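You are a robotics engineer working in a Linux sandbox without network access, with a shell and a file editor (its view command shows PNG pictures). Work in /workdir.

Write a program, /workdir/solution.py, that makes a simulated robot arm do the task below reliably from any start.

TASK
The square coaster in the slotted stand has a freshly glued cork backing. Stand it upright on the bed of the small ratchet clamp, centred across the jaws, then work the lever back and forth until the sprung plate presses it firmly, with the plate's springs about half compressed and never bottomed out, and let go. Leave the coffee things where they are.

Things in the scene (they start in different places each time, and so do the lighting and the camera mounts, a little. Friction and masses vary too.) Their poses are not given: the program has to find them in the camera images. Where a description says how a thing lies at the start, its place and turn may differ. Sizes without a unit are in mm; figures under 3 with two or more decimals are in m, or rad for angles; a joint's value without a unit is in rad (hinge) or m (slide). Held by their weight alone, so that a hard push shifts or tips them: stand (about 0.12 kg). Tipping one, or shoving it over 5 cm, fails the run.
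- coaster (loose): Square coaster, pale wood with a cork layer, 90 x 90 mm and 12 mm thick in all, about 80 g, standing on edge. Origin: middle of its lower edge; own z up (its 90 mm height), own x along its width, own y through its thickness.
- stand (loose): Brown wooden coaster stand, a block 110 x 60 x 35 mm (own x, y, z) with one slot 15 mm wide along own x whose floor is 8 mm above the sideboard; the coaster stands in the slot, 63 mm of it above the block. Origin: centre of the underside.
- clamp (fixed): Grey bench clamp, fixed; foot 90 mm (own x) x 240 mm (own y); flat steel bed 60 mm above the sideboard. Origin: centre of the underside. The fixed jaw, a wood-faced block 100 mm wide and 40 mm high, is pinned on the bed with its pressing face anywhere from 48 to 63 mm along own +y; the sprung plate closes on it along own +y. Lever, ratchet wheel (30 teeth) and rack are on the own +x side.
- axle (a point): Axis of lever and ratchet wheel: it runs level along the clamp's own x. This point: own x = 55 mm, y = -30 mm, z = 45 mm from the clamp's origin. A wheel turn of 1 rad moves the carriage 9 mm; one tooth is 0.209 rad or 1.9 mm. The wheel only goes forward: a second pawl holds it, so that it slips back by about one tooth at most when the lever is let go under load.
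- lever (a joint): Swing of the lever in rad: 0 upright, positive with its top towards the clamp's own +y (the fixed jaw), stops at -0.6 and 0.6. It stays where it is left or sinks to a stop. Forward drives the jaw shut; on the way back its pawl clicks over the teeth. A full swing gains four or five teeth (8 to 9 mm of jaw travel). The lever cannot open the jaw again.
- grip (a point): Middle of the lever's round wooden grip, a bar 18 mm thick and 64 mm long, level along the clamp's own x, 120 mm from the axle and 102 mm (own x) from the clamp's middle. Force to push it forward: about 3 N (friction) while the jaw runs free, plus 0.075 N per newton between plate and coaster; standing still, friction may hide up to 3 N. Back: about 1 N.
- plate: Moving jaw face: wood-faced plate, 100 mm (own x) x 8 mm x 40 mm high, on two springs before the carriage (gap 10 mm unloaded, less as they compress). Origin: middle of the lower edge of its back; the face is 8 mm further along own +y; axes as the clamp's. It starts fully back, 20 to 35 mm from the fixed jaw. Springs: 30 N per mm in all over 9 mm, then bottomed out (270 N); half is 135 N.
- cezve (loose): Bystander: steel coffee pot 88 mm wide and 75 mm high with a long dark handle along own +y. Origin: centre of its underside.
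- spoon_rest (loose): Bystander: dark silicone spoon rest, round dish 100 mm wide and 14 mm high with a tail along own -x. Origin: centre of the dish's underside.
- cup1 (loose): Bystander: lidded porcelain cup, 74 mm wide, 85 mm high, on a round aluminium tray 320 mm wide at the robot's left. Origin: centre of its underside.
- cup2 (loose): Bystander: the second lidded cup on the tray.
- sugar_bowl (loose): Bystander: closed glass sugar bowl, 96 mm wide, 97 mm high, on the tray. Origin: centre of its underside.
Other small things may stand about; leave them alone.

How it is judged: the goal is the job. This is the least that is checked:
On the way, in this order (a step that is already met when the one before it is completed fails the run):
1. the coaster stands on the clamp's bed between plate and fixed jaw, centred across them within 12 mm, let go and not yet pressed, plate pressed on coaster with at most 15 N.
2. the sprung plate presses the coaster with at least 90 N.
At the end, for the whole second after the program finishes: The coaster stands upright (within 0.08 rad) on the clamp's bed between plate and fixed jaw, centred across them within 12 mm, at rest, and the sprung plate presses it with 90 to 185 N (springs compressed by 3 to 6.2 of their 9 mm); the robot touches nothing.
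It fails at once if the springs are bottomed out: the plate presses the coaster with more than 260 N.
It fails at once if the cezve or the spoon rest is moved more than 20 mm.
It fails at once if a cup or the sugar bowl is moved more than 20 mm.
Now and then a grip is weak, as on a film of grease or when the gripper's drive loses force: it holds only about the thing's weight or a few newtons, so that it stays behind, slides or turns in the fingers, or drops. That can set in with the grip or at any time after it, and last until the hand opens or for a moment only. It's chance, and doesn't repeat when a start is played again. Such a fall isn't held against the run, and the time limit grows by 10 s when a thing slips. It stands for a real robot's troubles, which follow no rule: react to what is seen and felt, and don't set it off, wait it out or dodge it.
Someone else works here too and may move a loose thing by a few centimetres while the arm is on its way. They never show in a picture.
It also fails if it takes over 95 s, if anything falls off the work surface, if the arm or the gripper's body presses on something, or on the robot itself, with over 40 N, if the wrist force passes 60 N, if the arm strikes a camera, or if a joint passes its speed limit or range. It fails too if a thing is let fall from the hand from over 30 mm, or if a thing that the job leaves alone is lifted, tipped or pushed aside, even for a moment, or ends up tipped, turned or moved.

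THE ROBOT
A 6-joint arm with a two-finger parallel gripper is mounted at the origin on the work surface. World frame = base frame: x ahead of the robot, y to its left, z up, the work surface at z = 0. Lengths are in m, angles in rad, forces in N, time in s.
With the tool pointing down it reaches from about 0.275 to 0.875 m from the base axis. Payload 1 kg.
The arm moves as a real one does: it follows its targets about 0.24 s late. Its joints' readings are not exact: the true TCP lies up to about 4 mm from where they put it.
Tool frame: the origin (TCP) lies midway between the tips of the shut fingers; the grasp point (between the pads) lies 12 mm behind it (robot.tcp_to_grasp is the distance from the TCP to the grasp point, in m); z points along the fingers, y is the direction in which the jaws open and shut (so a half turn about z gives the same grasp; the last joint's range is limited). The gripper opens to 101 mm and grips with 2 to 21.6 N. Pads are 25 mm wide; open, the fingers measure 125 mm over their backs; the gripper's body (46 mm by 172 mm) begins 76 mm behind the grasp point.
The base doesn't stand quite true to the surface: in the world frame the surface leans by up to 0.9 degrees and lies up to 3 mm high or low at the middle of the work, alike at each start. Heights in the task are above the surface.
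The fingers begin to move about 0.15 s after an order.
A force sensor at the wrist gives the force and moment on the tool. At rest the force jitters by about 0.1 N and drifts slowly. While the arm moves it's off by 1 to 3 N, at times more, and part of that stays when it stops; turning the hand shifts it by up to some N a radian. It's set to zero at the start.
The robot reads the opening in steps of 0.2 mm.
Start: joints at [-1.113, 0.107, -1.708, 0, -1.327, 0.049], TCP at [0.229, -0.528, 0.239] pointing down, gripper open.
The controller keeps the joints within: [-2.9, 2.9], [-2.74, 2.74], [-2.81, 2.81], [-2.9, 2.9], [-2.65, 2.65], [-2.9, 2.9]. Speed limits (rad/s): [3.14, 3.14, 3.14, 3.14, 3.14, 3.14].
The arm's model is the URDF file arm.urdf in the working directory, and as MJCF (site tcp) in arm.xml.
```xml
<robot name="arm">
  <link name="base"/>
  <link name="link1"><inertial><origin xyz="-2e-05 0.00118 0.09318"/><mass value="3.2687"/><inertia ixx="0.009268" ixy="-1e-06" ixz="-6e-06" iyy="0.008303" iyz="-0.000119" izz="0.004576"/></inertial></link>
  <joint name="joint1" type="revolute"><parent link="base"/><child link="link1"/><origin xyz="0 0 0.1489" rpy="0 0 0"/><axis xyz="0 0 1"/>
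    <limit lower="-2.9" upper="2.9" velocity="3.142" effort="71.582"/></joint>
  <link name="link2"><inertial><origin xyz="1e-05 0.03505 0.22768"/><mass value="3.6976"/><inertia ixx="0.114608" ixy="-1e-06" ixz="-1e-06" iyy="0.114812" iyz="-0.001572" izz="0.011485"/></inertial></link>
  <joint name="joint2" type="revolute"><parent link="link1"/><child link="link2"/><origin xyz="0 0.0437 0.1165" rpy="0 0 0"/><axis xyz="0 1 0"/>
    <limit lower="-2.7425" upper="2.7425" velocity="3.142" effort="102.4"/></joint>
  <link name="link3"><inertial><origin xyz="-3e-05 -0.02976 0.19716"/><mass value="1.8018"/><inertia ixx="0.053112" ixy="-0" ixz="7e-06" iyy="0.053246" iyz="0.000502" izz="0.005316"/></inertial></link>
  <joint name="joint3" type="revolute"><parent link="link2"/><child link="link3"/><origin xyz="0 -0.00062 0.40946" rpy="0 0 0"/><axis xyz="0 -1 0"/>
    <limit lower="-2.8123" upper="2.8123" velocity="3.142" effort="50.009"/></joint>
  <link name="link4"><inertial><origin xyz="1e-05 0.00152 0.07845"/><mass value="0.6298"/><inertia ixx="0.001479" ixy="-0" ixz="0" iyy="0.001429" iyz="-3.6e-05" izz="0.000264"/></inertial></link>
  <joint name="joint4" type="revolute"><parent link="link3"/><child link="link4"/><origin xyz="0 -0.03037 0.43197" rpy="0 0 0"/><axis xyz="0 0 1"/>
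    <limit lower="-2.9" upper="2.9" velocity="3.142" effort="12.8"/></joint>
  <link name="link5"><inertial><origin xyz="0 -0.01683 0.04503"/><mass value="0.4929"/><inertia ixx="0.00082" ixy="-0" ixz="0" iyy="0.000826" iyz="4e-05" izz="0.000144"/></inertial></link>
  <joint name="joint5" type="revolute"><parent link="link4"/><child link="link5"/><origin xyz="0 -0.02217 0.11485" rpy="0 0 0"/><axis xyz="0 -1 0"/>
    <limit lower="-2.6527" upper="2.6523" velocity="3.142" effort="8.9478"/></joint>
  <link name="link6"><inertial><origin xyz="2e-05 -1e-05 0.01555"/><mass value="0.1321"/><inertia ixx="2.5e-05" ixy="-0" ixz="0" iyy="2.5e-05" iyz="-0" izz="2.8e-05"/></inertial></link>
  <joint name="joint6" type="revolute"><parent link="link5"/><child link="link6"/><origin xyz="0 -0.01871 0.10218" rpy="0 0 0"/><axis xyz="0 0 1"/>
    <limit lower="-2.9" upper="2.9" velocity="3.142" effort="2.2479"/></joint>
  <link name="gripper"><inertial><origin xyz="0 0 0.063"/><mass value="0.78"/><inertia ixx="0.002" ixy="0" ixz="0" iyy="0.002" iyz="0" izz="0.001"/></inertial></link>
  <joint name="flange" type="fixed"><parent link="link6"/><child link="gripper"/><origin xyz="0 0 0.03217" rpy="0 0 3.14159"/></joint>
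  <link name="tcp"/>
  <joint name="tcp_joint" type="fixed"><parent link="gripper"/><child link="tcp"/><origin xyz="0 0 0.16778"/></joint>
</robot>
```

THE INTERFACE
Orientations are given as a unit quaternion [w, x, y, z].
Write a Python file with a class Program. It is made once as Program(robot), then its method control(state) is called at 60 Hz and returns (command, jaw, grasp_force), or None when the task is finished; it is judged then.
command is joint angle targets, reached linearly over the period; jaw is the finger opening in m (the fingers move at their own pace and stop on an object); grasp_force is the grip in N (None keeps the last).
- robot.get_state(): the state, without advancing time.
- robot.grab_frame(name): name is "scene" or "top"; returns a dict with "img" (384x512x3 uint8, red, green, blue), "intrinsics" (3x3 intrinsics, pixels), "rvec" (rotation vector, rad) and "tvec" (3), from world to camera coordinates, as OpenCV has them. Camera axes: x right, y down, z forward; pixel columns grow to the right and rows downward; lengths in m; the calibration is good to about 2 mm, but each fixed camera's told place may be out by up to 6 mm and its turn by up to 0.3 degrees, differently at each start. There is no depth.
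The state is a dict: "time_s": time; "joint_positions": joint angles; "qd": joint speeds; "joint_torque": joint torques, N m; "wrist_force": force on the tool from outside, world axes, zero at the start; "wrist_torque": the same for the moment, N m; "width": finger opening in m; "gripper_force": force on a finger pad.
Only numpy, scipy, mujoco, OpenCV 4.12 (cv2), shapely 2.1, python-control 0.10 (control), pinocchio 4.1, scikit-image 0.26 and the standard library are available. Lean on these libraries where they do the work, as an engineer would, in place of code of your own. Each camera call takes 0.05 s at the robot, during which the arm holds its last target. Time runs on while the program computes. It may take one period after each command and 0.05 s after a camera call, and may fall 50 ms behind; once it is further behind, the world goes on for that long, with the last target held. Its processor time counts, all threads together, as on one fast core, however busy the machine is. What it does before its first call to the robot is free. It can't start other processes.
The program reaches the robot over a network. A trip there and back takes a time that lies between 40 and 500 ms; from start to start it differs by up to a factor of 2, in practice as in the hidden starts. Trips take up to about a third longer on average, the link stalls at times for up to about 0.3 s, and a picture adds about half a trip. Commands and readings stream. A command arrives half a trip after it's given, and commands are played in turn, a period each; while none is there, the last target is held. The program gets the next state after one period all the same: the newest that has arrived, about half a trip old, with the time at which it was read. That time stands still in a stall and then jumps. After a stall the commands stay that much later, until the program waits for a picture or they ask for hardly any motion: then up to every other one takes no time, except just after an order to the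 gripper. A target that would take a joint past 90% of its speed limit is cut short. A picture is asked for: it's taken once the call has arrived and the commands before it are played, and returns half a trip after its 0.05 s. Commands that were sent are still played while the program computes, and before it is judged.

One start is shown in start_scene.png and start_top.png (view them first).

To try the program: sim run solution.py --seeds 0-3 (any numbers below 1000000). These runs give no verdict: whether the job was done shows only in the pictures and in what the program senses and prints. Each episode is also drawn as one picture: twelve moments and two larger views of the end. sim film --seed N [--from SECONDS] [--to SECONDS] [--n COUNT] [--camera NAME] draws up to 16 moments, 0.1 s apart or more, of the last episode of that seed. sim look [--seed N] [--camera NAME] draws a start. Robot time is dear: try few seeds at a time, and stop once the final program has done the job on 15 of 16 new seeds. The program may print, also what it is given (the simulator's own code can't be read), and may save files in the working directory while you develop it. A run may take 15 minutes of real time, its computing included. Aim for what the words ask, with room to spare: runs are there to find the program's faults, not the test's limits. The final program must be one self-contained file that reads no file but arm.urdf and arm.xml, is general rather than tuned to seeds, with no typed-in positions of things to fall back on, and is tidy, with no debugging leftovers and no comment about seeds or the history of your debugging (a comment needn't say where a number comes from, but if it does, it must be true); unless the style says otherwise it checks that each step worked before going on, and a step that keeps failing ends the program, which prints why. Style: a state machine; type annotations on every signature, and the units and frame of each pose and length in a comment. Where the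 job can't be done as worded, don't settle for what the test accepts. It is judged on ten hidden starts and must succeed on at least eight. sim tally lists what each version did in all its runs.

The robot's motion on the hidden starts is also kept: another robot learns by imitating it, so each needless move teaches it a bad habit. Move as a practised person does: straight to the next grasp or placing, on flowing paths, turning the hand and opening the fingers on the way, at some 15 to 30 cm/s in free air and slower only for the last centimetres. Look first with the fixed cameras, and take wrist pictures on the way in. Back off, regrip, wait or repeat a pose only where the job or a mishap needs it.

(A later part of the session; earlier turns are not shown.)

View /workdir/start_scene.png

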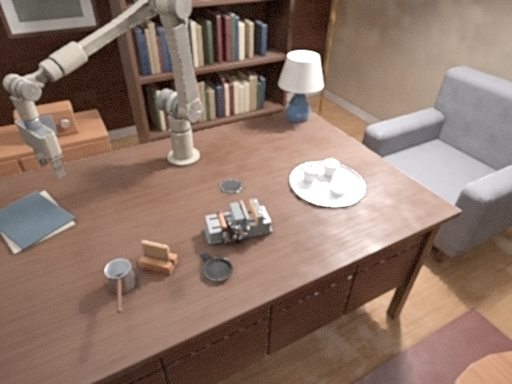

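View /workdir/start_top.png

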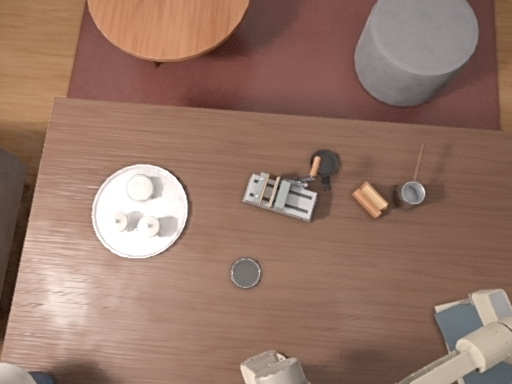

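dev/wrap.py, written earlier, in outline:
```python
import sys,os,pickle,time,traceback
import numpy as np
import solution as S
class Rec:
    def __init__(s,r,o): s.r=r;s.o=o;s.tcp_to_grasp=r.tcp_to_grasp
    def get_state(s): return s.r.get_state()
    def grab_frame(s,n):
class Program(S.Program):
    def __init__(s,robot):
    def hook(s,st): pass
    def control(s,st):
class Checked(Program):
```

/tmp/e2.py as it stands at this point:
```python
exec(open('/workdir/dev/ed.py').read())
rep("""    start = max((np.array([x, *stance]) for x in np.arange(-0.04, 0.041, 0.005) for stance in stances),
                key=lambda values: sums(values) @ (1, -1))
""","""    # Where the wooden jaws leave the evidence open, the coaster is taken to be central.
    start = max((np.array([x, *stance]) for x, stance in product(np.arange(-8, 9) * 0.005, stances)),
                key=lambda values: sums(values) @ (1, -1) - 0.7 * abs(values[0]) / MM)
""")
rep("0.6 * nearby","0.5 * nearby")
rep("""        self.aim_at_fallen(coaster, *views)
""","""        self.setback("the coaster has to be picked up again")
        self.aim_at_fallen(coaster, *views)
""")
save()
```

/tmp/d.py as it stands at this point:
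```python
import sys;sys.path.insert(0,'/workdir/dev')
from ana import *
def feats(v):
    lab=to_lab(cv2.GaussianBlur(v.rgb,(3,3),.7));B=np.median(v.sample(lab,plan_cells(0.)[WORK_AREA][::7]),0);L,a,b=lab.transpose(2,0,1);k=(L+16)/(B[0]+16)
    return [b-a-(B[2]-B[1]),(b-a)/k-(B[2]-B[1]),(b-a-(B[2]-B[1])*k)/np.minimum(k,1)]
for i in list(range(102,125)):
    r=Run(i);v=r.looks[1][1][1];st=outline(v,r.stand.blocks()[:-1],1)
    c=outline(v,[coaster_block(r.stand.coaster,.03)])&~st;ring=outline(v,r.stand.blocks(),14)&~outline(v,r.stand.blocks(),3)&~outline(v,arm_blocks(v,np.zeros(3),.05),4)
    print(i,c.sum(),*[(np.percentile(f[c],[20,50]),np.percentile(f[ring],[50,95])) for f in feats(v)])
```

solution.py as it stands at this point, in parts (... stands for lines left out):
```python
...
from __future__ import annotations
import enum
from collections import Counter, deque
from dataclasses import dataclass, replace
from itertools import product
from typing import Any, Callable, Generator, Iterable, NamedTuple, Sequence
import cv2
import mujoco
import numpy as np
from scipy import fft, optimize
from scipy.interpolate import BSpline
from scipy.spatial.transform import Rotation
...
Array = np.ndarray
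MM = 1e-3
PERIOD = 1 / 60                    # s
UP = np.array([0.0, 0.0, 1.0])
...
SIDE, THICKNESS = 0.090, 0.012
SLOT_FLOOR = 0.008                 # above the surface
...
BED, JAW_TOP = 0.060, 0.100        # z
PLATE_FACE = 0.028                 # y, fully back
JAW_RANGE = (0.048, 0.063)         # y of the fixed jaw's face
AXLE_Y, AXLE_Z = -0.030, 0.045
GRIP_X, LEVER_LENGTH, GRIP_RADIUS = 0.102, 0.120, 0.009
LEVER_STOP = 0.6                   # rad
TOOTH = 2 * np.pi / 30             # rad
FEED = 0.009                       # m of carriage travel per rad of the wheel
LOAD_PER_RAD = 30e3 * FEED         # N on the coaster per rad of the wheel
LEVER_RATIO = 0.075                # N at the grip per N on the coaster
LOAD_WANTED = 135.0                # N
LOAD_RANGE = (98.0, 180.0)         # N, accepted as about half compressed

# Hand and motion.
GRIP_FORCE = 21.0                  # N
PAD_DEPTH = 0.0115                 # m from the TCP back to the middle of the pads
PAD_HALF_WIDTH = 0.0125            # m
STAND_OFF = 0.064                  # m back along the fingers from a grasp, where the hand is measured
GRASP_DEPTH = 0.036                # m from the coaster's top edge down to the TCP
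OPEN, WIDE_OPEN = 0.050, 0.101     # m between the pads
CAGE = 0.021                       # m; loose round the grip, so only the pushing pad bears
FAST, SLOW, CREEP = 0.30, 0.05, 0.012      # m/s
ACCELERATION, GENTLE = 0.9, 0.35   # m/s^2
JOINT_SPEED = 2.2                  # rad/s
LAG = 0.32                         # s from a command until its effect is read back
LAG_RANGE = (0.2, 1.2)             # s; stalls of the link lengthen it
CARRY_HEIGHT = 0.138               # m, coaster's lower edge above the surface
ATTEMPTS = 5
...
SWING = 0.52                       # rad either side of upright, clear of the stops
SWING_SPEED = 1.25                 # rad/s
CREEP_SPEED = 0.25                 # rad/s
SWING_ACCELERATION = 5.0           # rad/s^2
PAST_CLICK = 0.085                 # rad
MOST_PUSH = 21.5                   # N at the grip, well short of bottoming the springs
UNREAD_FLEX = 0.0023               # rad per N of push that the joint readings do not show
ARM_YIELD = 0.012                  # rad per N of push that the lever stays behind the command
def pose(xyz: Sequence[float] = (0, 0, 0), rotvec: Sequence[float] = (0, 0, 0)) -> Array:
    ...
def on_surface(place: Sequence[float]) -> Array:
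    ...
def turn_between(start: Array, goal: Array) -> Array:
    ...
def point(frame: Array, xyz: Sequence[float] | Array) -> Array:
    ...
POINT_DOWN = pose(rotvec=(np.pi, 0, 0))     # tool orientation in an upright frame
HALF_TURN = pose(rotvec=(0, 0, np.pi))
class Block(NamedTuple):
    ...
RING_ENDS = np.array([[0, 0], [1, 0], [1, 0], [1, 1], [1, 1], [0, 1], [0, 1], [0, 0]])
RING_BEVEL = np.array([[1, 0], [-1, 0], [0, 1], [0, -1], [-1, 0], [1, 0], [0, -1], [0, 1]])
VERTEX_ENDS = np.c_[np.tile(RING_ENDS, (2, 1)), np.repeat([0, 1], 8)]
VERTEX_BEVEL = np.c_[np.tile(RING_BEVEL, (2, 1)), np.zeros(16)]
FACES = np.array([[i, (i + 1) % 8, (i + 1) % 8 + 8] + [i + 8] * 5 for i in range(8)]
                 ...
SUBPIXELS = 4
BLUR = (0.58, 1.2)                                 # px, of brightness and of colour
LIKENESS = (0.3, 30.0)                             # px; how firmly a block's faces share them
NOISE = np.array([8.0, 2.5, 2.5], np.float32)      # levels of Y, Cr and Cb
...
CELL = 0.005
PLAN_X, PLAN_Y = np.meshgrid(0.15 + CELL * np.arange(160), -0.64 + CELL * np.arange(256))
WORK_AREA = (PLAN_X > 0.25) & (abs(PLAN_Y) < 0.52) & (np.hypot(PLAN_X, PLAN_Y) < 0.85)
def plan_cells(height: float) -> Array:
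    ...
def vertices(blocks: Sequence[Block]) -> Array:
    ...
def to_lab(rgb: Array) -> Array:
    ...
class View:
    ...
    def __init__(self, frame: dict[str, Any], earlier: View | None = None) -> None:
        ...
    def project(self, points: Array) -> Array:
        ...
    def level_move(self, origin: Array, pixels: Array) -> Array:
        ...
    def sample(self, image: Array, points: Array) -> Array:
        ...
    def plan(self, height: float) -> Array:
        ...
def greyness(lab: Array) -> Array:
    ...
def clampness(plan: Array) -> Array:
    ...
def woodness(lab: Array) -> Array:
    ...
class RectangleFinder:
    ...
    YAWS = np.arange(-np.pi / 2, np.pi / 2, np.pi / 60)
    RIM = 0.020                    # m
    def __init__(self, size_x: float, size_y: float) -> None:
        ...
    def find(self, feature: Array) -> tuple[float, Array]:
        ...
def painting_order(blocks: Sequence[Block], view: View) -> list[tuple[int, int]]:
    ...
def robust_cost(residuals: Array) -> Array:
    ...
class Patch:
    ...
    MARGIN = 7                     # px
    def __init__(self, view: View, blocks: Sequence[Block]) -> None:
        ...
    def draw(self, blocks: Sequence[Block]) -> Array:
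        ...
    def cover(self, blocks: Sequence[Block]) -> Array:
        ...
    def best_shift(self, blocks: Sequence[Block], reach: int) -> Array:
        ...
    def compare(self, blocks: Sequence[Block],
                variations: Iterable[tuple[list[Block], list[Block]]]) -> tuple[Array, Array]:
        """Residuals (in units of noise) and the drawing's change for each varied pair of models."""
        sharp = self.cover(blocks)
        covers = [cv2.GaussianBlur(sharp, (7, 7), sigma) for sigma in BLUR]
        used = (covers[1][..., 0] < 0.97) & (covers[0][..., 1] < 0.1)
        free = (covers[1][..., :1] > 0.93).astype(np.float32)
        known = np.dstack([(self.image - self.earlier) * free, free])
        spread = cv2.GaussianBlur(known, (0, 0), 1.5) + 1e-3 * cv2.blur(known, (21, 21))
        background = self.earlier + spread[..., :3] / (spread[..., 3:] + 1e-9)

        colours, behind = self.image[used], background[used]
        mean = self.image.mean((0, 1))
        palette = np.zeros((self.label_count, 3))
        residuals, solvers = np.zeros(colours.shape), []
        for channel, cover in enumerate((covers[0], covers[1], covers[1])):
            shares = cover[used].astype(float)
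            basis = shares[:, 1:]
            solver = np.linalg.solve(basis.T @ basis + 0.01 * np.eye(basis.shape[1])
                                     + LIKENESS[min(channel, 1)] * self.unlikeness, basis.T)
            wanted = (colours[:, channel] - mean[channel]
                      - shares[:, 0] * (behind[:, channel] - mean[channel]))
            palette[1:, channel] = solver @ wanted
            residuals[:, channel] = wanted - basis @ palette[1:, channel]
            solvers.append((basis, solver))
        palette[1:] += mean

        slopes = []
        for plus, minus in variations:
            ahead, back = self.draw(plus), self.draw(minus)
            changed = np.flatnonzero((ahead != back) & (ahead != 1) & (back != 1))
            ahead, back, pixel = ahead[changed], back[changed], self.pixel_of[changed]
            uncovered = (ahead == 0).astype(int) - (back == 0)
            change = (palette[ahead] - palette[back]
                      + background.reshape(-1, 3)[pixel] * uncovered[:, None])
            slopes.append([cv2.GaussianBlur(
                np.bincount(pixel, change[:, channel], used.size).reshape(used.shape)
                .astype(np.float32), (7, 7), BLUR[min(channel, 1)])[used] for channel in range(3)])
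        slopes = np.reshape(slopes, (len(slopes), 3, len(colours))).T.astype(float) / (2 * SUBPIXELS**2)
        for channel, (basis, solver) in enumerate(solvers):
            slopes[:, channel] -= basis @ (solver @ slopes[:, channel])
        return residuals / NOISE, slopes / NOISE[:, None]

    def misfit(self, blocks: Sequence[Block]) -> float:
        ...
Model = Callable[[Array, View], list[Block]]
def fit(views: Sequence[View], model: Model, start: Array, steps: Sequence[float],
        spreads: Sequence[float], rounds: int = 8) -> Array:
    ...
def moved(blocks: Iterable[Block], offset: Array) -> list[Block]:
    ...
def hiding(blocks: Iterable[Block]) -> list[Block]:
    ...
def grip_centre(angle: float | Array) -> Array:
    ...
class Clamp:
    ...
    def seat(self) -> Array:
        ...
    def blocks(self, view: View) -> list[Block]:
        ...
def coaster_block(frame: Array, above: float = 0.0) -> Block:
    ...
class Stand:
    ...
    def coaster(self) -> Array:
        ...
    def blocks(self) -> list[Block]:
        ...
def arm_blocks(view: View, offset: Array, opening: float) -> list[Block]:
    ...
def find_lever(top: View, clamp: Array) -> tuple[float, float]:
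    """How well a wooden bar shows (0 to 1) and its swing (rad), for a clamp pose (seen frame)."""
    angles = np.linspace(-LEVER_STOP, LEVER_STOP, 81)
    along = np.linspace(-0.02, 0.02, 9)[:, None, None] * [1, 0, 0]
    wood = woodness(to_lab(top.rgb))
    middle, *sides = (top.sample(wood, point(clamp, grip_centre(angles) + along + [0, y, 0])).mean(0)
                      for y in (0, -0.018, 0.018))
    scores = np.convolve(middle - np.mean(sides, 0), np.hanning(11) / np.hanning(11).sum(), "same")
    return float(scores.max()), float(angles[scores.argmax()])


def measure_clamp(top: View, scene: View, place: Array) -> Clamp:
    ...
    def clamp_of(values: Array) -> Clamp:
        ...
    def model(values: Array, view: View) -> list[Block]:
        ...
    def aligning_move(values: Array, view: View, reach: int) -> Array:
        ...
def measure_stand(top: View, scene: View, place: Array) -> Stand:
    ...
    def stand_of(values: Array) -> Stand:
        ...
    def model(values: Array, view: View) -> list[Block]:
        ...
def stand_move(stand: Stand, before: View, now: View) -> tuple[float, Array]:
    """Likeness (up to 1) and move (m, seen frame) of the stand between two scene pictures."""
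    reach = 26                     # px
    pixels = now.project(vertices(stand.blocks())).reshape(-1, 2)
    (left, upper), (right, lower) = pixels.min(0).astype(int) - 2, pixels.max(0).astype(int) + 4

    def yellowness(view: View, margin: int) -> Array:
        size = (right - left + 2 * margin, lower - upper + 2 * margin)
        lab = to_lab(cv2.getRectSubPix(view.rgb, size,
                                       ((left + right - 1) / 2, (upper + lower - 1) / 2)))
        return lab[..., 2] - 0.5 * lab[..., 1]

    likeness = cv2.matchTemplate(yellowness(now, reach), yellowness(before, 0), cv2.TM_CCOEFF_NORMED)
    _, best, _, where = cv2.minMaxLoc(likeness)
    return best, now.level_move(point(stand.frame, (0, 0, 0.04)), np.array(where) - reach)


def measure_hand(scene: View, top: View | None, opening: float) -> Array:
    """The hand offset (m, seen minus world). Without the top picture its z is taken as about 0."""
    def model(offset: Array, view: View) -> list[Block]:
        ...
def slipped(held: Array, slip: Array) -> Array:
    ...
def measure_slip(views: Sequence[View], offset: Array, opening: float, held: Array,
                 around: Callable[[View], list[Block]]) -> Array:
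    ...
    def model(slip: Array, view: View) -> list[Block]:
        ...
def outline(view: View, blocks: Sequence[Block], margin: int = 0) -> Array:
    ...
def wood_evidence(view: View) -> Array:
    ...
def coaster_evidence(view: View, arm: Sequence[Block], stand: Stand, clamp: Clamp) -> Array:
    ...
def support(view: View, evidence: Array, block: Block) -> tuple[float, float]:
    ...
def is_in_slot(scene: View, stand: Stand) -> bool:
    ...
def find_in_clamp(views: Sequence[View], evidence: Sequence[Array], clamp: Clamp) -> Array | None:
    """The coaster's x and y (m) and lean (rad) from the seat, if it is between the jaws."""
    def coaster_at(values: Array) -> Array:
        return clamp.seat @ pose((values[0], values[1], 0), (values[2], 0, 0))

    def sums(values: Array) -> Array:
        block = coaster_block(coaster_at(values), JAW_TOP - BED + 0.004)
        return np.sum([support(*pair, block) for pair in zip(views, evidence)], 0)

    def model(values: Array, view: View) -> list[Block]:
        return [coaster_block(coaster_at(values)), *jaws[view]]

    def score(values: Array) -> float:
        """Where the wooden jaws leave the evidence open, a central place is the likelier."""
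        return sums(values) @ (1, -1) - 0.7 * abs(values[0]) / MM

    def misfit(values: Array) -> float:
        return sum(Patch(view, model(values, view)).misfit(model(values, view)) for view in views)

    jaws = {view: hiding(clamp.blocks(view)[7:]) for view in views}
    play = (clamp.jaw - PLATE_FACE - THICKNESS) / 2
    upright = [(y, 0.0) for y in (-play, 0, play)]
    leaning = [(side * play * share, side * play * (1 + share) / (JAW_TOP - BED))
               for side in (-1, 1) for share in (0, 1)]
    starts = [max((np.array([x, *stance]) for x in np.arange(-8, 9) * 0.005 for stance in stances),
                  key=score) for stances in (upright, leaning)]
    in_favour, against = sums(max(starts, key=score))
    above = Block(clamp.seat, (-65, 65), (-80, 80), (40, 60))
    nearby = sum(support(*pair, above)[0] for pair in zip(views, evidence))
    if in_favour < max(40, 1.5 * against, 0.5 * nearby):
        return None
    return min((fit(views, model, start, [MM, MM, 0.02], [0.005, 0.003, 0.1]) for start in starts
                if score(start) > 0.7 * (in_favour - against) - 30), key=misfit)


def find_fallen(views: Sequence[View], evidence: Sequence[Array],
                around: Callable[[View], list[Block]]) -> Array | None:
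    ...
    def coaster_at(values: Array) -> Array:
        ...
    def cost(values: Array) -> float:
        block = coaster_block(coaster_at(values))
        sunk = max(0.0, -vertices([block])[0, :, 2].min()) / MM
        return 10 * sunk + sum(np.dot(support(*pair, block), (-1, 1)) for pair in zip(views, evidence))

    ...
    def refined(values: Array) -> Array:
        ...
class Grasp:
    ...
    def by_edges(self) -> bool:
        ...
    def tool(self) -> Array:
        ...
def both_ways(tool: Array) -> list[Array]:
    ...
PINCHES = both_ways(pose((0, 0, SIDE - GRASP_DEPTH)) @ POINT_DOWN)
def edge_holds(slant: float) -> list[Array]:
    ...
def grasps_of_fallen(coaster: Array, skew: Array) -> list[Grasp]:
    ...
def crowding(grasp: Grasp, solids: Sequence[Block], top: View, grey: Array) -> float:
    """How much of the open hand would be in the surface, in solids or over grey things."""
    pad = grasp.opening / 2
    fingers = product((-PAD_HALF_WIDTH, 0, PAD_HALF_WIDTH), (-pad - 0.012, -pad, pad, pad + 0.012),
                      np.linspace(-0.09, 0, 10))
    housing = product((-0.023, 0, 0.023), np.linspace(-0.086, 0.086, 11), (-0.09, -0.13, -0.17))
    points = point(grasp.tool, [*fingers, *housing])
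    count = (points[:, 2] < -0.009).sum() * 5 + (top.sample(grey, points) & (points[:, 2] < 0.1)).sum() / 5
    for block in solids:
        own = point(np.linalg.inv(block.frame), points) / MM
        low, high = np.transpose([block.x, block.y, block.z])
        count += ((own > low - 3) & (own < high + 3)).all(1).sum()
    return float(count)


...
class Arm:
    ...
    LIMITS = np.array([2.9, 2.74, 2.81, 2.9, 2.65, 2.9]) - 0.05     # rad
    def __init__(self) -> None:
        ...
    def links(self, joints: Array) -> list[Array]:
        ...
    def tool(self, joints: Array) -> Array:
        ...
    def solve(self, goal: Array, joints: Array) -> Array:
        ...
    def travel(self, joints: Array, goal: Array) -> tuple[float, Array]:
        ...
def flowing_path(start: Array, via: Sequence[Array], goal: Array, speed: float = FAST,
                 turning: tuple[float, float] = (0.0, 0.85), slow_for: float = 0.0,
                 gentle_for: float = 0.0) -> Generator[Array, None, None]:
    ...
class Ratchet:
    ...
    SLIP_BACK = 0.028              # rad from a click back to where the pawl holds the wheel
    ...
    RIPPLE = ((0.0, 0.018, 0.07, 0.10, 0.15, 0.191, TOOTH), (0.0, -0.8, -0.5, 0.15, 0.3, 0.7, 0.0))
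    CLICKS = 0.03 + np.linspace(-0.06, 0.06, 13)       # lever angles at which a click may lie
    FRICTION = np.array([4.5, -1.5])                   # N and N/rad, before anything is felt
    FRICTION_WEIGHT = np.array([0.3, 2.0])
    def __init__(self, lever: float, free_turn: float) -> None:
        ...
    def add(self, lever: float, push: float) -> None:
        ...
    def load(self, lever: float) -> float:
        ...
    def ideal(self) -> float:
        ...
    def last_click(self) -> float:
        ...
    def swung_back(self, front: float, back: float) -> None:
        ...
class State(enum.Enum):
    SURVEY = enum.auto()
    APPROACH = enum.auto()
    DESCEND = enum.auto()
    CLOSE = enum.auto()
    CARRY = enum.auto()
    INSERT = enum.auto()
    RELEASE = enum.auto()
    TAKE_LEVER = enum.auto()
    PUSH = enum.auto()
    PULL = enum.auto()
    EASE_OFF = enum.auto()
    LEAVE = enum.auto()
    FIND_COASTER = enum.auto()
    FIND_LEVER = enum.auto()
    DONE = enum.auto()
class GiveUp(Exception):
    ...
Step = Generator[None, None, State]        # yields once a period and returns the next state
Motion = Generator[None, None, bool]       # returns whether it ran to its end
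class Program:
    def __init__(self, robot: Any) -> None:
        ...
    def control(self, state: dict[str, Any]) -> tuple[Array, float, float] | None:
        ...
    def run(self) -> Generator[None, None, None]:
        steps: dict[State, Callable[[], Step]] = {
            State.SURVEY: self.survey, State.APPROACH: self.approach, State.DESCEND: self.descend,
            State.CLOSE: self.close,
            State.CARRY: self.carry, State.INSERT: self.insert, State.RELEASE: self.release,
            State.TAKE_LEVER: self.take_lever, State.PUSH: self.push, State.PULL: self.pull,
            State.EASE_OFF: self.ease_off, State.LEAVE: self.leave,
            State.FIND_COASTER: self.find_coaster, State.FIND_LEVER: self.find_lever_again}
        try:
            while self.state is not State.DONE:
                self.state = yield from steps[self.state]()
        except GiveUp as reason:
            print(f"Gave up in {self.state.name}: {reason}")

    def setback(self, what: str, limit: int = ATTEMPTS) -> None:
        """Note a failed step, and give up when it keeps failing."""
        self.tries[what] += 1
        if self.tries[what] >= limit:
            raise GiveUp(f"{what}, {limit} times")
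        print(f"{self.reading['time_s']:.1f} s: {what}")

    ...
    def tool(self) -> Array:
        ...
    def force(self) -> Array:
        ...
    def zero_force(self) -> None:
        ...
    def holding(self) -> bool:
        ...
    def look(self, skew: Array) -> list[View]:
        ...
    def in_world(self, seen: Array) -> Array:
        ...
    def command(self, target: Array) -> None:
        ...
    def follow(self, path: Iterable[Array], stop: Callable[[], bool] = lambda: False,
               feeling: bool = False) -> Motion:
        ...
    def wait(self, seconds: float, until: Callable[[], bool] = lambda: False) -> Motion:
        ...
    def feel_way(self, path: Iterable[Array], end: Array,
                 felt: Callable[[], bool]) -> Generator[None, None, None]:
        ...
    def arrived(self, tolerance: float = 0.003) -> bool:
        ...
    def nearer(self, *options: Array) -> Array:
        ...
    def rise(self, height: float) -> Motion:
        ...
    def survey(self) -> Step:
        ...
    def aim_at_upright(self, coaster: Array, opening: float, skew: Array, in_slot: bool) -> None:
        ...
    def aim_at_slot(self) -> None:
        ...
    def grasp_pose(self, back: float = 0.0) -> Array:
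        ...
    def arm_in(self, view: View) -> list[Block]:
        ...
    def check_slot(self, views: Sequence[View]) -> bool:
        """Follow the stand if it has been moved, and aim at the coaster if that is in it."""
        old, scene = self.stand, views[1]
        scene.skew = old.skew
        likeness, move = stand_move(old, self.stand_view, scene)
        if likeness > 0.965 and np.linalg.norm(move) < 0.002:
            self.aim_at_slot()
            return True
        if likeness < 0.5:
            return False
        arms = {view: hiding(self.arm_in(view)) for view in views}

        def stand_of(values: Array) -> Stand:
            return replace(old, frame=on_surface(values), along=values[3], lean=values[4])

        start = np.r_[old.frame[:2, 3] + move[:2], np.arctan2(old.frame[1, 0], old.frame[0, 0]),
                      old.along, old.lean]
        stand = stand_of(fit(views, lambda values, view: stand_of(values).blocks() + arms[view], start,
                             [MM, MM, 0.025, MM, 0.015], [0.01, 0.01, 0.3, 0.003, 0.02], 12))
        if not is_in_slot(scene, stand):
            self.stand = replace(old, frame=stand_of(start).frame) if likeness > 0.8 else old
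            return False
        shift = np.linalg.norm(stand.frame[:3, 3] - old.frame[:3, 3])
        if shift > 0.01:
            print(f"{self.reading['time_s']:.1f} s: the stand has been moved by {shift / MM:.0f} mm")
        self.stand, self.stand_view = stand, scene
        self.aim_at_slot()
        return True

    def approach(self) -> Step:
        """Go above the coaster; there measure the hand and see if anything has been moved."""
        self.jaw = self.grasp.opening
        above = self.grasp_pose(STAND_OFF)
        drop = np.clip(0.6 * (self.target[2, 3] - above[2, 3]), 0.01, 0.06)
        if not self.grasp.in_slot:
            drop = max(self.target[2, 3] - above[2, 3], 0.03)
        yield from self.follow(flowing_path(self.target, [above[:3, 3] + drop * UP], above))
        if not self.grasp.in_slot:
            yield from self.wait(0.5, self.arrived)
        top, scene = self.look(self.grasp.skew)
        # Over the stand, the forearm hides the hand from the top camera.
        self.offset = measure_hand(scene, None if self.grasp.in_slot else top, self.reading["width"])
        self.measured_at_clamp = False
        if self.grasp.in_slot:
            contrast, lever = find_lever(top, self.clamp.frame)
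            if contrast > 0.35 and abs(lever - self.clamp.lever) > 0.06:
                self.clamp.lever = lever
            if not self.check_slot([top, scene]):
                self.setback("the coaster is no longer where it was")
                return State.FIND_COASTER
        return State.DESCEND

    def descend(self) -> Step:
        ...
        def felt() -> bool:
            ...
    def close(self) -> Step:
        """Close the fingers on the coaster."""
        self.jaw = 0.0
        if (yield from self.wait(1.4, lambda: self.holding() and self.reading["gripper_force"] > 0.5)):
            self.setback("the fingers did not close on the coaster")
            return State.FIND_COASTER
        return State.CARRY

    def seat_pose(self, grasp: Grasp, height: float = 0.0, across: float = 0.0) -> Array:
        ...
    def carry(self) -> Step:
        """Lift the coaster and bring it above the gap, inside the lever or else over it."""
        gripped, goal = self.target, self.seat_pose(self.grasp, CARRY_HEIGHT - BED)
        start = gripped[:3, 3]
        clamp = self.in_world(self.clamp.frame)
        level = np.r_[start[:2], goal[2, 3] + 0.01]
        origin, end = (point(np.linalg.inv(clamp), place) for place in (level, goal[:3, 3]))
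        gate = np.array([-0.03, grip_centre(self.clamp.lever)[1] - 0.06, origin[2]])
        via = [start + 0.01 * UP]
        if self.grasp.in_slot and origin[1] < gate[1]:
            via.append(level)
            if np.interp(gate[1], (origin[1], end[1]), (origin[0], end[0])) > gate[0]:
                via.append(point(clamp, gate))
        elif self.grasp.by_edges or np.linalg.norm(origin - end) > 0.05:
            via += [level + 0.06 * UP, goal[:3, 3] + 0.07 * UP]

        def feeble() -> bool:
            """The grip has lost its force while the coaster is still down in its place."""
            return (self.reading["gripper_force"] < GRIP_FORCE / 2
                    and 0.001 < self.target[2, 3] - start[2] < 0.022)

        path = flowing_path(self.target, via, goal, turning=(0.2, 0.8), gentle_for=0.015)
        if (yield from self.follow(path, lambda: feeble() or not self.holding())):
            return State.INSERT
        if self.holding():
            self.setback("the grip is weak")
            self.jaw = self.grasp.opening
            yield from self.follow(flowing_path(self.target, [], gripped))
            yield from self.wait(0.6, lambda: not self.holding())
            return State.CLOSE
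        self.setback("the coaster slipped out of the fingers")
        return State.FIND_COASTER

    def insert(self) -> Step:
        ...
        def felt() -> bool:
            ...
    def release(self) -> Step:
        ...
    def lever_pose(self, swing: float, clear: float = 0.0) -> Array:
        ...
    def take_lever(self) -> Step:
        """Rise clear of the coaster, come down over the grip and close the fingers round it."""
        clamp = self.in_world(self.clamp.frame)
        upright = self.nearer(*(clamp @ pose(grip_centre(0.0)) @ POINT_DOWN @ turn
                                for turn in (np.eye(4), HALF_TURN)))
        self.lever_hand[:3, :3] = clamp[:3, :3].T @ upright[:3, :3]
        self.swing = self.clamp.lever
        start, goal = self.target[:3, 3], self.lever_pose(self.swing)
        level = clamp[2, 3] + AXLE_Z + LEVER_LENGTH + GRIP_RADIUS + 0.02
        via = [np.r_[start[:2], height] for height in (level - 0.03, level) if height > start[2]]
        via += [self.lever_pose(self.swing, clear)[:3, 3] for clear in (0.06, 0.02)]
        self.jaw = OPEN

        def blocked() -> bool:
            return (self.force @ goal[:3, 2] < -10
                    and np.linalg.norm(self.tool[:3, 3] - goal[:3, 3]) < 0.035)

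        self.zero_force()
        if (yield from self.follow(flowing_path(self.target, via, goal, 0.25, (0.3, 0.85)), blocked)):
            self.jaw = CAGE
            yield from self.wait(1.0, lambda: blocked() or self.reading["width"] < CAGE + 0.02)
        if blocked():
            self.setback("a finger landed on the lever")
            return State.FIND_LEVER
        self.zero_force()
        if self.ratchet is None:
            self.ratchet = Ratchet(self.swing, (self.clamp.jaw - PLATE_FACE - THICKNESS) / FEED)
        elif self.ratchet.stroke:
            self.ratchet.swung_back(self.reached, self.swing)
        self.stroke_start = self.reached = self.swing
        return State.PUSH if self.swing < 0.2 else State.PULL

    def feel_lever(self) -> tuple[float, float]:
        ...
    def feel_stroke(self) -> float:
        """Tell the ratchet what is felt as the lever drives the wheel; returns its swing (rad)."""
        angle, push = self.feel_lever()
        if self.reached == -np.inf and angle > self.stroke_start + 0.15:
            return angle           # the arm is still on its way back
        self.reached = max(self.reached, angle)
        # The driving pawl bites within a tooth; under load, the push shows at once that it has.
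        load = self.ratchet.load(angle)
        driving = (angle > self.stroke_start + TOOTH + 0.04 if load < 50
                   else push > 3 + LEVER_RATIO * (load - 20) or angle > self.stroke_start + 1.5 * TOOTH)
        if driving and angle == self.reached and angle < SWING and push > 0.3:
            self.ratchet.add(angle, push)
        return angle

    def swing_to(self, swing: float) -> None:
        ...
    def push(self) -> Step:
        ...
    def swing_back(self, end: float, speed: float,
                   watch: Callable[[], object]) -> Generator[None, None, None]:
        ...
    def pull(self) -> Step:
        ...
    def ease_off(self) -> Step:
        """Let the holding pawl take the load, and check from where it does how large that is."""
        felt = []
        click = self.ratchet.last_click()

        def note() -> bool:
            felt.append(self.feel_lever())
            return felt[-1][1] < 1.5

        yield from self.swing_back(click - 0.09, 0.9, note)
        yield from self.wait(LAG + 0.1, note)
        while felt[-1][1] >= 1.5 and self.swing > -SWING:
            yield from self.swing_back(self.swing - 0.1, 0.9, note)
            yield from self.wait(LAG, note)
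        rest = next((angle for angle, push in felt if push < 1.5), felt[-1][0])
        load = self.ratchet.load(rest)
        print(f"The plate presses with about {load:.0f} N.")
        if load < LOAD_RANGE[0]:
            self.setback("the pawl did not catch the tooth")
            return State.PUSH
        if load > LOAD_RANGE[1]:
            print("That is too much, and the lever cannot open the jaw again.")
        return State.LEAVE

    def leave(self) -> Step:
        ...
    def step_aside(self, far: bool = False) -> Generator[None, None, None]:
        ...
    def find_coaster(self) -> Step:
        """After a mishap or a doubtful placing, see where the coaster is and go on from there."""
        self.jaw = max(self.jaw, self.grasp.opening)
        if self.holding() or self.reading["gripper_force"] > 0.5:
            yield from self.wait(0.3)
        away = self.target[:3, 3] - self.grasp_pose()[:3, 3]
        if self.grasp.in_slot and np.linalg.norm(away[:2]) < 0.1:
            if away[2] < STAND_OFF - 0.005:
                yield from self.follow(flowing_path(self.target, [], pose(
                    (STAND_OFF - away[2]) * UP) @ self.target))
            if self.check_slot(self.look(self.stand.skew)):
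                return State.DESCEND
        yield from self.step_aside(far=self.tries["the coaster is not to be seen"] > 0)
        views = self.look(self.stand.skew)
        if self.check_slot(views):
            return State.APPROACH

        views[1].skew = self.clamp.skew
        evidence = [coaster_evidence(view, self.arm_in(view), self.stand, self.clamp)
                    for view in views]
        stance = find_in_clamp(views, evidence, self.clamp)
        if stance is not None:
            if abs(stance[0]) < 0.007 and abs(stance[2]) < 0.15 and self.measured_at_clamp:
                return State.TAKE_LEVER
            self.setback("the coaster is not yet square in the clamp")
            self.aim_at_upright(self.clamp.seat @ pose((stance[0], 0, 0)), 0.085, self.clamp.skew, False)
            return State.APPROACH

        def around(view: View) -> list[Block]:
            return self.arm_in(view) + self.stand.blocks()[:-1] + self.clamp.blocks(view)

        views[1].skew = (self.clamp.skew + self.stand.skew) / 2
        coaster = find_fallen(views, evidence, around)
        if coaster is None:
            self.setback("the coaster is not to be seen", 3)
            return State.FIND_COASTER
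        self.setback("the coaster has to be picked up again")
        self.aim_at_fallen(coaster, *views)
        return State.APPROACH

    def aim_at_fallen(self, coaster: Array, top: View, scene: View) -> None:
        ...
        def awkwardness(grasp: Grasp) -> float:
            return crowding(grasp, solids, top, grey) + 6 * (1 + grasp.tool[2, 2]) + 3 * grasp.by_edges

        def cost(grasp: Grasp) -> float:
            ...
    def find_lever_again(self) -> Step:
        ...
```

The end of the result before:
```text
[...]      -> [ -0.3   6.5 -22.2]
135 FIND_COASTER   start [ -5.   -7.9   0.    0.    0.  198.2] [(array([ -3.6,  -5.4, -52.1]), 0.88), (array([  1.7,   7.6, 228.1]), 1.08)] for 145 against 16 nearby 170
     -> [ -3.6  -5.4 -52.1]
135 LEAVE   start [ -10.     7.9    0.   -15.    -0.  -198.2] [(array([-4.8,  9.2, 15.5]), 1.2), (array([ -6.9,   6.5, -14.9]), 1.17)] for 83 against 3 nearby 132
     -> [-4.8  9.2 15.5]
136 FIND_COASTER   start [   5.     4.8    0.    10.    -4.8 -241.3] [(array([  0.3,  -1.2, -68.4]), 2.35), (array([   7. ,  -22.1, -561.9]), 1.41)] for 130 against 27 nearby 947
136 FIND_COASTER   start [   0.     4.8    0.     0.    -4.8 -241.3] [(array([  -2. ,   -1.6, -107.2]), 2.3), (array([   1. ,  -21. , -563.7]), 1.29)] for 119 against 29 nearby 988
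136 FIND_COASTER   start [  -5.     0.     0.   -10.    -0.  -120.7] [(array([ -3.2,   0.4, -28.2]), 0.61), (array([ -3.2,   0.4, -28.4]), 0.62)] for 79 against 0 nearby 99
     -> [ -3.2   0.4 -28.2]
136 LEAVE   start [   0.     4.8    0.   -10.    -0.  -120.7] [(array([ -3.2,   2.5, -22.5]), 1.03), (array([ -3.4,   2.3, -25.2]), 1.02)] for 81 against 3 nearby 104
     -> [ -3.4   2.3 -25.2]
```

```bash
cd /workdir && cat > /tmp/e4.py <<'E'
exec(open('/workdir/dev/ed.py').read())
rep('''    return min((fit(views, model, start, [MM, MM, 0.02], [0.005, 0.003, 0.1]) for start in starts
                if score(start) > 0.7 * (in_favour - against) - 30), key=misfit)
''','''    return min((fit(views, model, start, [MM, MM, 0.02], [0.005, 0.003, 0.1]) for start in starts),
               key=misfit)
''')
rep('''        start = gripped[:3, 3]
''','''        start, gripped_at = gripped[:3, 3], self.reading["time_s"]
''')
rep('''            return (self.reading["gripper_force"] < GRIP_FORCE / 2
                    and 0.001 < self.target[2, 3] - start[2] < 0.022)
''','''            return (self.reading["gripper_force"] < 0.7 * GRIP_FORCE
                    and self.reading["time_s"] > gripped_at + 0.08
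                    and self.target[2, 3] - start[2] < 0.022)
''')
# long lines
rep("STAND_OFF = 0.064                  # m back along the fingers from a grasp, where the hand is measured",
    "STAND_OFF = 0.064                  # m back from a grasp, where the hand is measured")
rep('''        slopes = np.reshape(slopes, (len(slopes), 3, len(colours))).T.astype(float) / (2 * SUBPIXELS**2)
''','''        slopes = np.reshape(slopes, (len(slopes), 3, len(colours))).T.astype(float)
        slopes /= 2 * SUBPIXELS**2
''')
rep('''    middle, *sides = (top.sample(wood, point(clamp, grip_centre(angles) + along + [0, y, 0])).mean(0)
                      for y in (0, -0.018, 0.018))
''','''    bars = grip_centre(angles) + along             # m, clamp frame
    middle, *sides = (top.sample(wood, point(clamp, bars + [0, y, 0])).mean(0)
                      for y in (0, -0.018, 0.018))
''')
rep('''    likeness = cv2.matchTemplate(yellowness(now, reach), yellowness(before, 0), cv2.TM_CCOEFF_NORMED)
''','''    likeness = cv2.matchTemplate(yellowness(now, reach), yellowness(before, 0),
                                 cv2.TM_CCOEFF_NORMED)
''')
rep('''        return 10 * sunk + sum(np.dot(support(*pair, block), (-1, 1)) for pair in zip(views, evidence))
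''','''        in_favour, against = np.sum([support(*pair, block) for pair in zip(views, evidence)], 0)
        return 10 * sunk + against - in_favour
''')
rep('''    count = (points[:, 2] < -0.009).sum() * 5 + (top.sample(grey, points) & (points[:, 2] < 0.1)).sum() / 5
''','''    heights = points[:, 2]
    count = 5 * (heights < -0.009).sum() + (top.sample(grey, points) & (heights < 0.1)).sum() / 5
''')
rep('''        stand = stand_of(fit(views, lambda values, view: stand_of(values).blocks() + arms[view], start,
                             [MM, MM, 0.025, MM, 0.015], [0.01, 0.01, 0.3, 0.003, 0.02], 12))
''','''        stand = stand_of(fit(views, lambda values, view: stand_of(values).blocks() + arms[view],
                             start, [MM, MM, 0.025, MM, 0.015], [0.01, 0.01, 0.3, 0.003, 0.02], 12))
''')
rep('''            print(f"{self.reading['time_s']:.1f} s: the stand has been moved by {shift / MM:.0f} mm")
''','''            self.report(f"the stand has been moved by {shift / MM:.0f} mm")
''')
rep('''        print(f"{self.reading['time_s']:.1f} s: {what}")
''','''        self.report(what)
''')
rep('''    def setback(self''','''    def report(self, what: str) -> None:
        print(f"{self.reading['time_s']:.1f} s: {what}")

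    def setback(self''')
rep('''        print(f"The plate presses with about {load:.0f} N.")
''','''        self.report(f"the plate presses with about {load:.0f} N")
''')
rep('''print("That is too much, and the lever cannot open the jaw again.")''','''self.report("that is too much, and the lever cannot open the jaw again")''')
rep('''        self.offset = measure_hand(scene, None if self.grasp.in_slot else top, self.reading["width"])
''','''        self.offset = measure_hand(scene, None if self.grasp.in_slot else top,
                                   self.reading["width"])
''')
rep('''        self.jaw = 0.0
        if (yield from self.wait(1.4, lambda: self.holding() and self.reading["gripper_force"] > 0.5)):
''','''        def gripping() -> bool:
            return self.holding() and self.reading["gripper_force"] > 0.5

        self.jaw = 0.0
        if (yield from self.wait(1.4, gripping)):
''')
rep('''        if (yield from self.follow(flowing_path(self.target, via, goal, 0.25, (0.3, 0.85)), blocked)):
''','''        path = flowing_path(self.target, via, goal, 0.25, (0.3, 0.85))
        if (yield from self.follow(path, blocked)):
''')
rep('''        driving = (angle > self.stroke_start + TOOTH + 0.04 if load < 50
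                   else push > 3 + LEVER_RATIO * (load - 20) or angle > self.stroke_start + 1.5 * TOOTH)
''','''        swung = angle - self.stroke_start
        driving = (swung > TOOTH + 0.04 if load < 50
                   else push > 3 + LEVER_RATIO * (load - 20) or swung > 1.5 * TOOTH)
''')
rep('''            self.aim_at_upright(self.clamp.seat @ pose((stance[0], 0, 0)), 0.085, self.clamp.skew, False)
''','''            coaster = self.clamp.seat @ pose((stance[0], 0, 0))
            self.aim_at_upright(coaster, 0.085, self.clamp.skew, False)
''')
rep('''            return crowding(grasp, solids, top, grey) + 6 * (1 + grasp.tool[2, 2]) + 3 * grasp.by_edges
''','''            slant = 1 + grasp.tool[2, 2]           # 0 with the hand pointing straight down
            return crowding(grasp, solids, top, grey) + 6 * slant + 3 * grasp.by_edges
''')
rep('''            State.SURVEY: self.survey, State.APPROACH: self.approach, State.DESCEND: self.descend,
            State.CLOSE: self.close,
            State.CARRY: self.carry, State.INSERT: self.insert, State.RELEASE: self.release,
            State.TAKE_LEVER: self.take_lever, State.PUSH: self.push, State.PULL: self.pull,
            State.EASE_OFF: self.ease_off, State.LEAVE: self.leave,
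            State.FIND_COASTER: self.find_coaster, State.FIND_LEVER: self.find_lever_again}
''','''            State.SURVEY: self.survey,
            State.APPROACH: self.approach,
            State.DESCEND: self.descend,
            State.CLOSE: self.close,
            State.CARRY: self.carry,
            State.INSERT: self.insert,
            State.RELEASE: self.release,
            State.TAKE_LEVER: self.take_lever,
            State.PUSH: self.push,
            State.PULL: self.pull,
            State.EASE_OFF: self.ease_off,
            State.LEAVE: self.leave,
            State.FIND_COASTER: self.find_coaster,
            State.FIND_LEVER: self.find_lever_again,
        }
''')
save()
E
python /tmp/e4.py; awk 'length>100{print FILENAME":"FNR": "length}' solution.py
cat > dev/lint.py <<'E'
import ast,re
src=open('/workdir/solution.py').read();t=ast.parse(src)
for n in ast.walk(t):
    if isinstance(n,ast.FunctionDef):
        if n.returns is None or any(a.annotation is None and a.arg!='self' for a in n.args.args): print('untyped',n.name)
names=[n.name for n in ast.walk(t) if isinstance(n,(ast.FunctionDef,ast.ClassDef))]+[x.id for n in ast.walk(t) if isinstance(n,ast.Name) and isinstance(n.ctx,ast.Store) for x in [n]]+[a.asname or a.name for n in t.body if isinstance(n,(ast.Import,ast.ImportFrom)) for a in n.names]+[n.attr for n in ast.walk(t) if isinstance(n,ast.Attribute) and isinstance(n.ctx,ast.Store)]
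for k in sorted(set(names)):
    if len(re.findall(r'\b'+k+r'\b',src))<2: print('unused',k)
E
python dev/lint.py
cat > dev/moved.py <<'E'
import sys;sys.path.insert(0,'/workdir/dev')
import wrap,numpy as np
from wrap import S
class Program(wrap.Checked):
    def survey(s):
        nxt=yield from super().survey()
        rng=s.rng=np.random.default_rng(int(s.clamp.frame[0,3]*1e3));home=s.target.copy()
        g=S.pose((0,0,-.040))@s.grasp.tool;up=S.pose((0,0,.11))@g
        yield from s.follow(S.flowing_path(s.target,[up[:3,3]+.04*S.UP],up));yield from s.follow(S.flowing_path(s.target,[],g,.15))
        s.jaw=0;yield from s.wait(1.)
        a=rng.uniform(0,6.28);d=.035*np.array([np.cos(a),np.sin(a),0]);yaw=rng.choice([-.25,.25])
        h=S.pose(rotvec=(0,0,yaw))@g;h[:3,3]=g[:3,3]+d;print('moving',d*1e3,yaw)
        yield from s.follow(S.flowing_path(s.target,[],h,.08));yield from s.wait(.4);s.jaw=.1;yield from s.wait(.6)
        yield from s.follow(S.flowing_path(s.target,[h[:3,3]+.02*S.UP,h[:3,3]+.2*S.UP],home,turning=(.4,1)))
        return nxt
    def release(s):
        nxt=yield from super().release()
        d=-np.sign(s.clamp.lever)*s.rng.choice([.24,.45]);print('lever wrong by',d);s.clamp.lever+=d
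        return nxt
E
sim run dev/moved.py --seeds 24-26
```

```text
unused Program
unused annotations
unused control
seed 24: ran (38.08 s, 0.63 s of it while the program computed)
  peaks (forces smoothed over 0.04 s; joint_speed as a share of its limit): {'wrist_N': 15.87, 'joint_speed': 0.48}
  printed:
    moving [ 9.8 33.6  0. ] -0.25
    10.8 s: the stand has been moved by 39 mm
    lever wrong by 0.45
    21.4 s: the lever is not between the fingers
    32.6 s: the plate presses with about 111 N
    done at 33.4 in clamp x,y mm, lean mrad [ -2.9   2.1 -83.4] expected y 7.630089375754417
    id 137 SURVEY@0.0 APPROACH@8.7 DESCEND@10.5 CLOSE@11.9 CARRY@12.4 INSERT@14.3 RELEASE@16.4 TAKE_LEVER@16.9 PUSH@18.7 PULL@19.3 PUSH@20.4 FIND_LEVER@21.4 TAKE_LEVER@23.6 PUSH@26.0 PULL@27.1 PUSH@28.2 PULL@29.3 PUSH@30.4 EASE_OFF@31.9 LEAVE@32.6 DONE@36.3
seed 25: ran (34.98 s, 0.58 s of it while the program computed)
  peaks (forces smoothed over 0.04 s; joint_speed as a share of its limit): {'wrist_N': 27.99, 'joint_speed': 0.43}
  printed:
    moving [-34.7  -4.2   0. ] -0.25
    10.9 s: the stand has been moved by 28 mm
    lever wrong by -0.24
    18.9 s: a finger landed on the lever
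    29.5 s: the plate presses with about 116 N
    done at 30.3 in clamp x,y mm, lean mrad [ -2.3  -1.1 -85.7] expected y 5.009122657462544
    id 138 SURVEY@0.0 APPROACH@8.7 DESCEND@10.6 CLOSE@11.9 CARRY@12.4 INSERT@14.3 RELEASE@16.8 TAKE_LEVER@17.2 FIND_LEVER@18.9 TAKE_LEVER@21.2 PULL@24.0 PUSH@24.9 PULL@26.0 PUSH@27.1 EASE_OFF@28.8 LEAVE@29.5 DONE@33.2
seed 26: ran (39.36 s, 0.7 s of it while the program computed)
  peaks (forces smoothed over 0.04 s; joint_speed as a share of its limit): {'wrist_N': 15.43, 'joint_speed': 0.49}
  printed:
    moving [-19.1 -29.3   0. ] -0.25
    10.4 s: the stand has been moved by 30 mm
    lever wrong by 0.45
    21.6 s: the lever is not between the fingers
    33.5 s: the plate presses with about 117 N
    done at 34.3 in clamp x,y mm, lean mrad [ -2.8   1.7 -80.6] expected y 7.927367164057155
    id 139 SURVEY@0.0 APPROACH@8.2 DESCEND@10.0 CLOSE@11.5 CARRY@12.1 INSERT@14.3 RELEASE@16.6 TAKE_LEVER@17.2 PUSH@19.1 PULL@19.6 PUSH@20.7 FIND_LEVER@21.6 TAKE_LEVER@23.8 PUSH@26.3 PULL@27.4 PUSH@28.5 PULL@30.0 PUSH@31.1 EASE_OFF@32.7 LEAVE@33.5 DONE@37.5
seed 24 drawn, picture: /workdir/pics/film_61_24.png
seed 25 drawn, picture: /workdir/pics/film_61_25.png
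seed 26 drawn, picture: /workdir/pics/film_61_26.png
3 run
```

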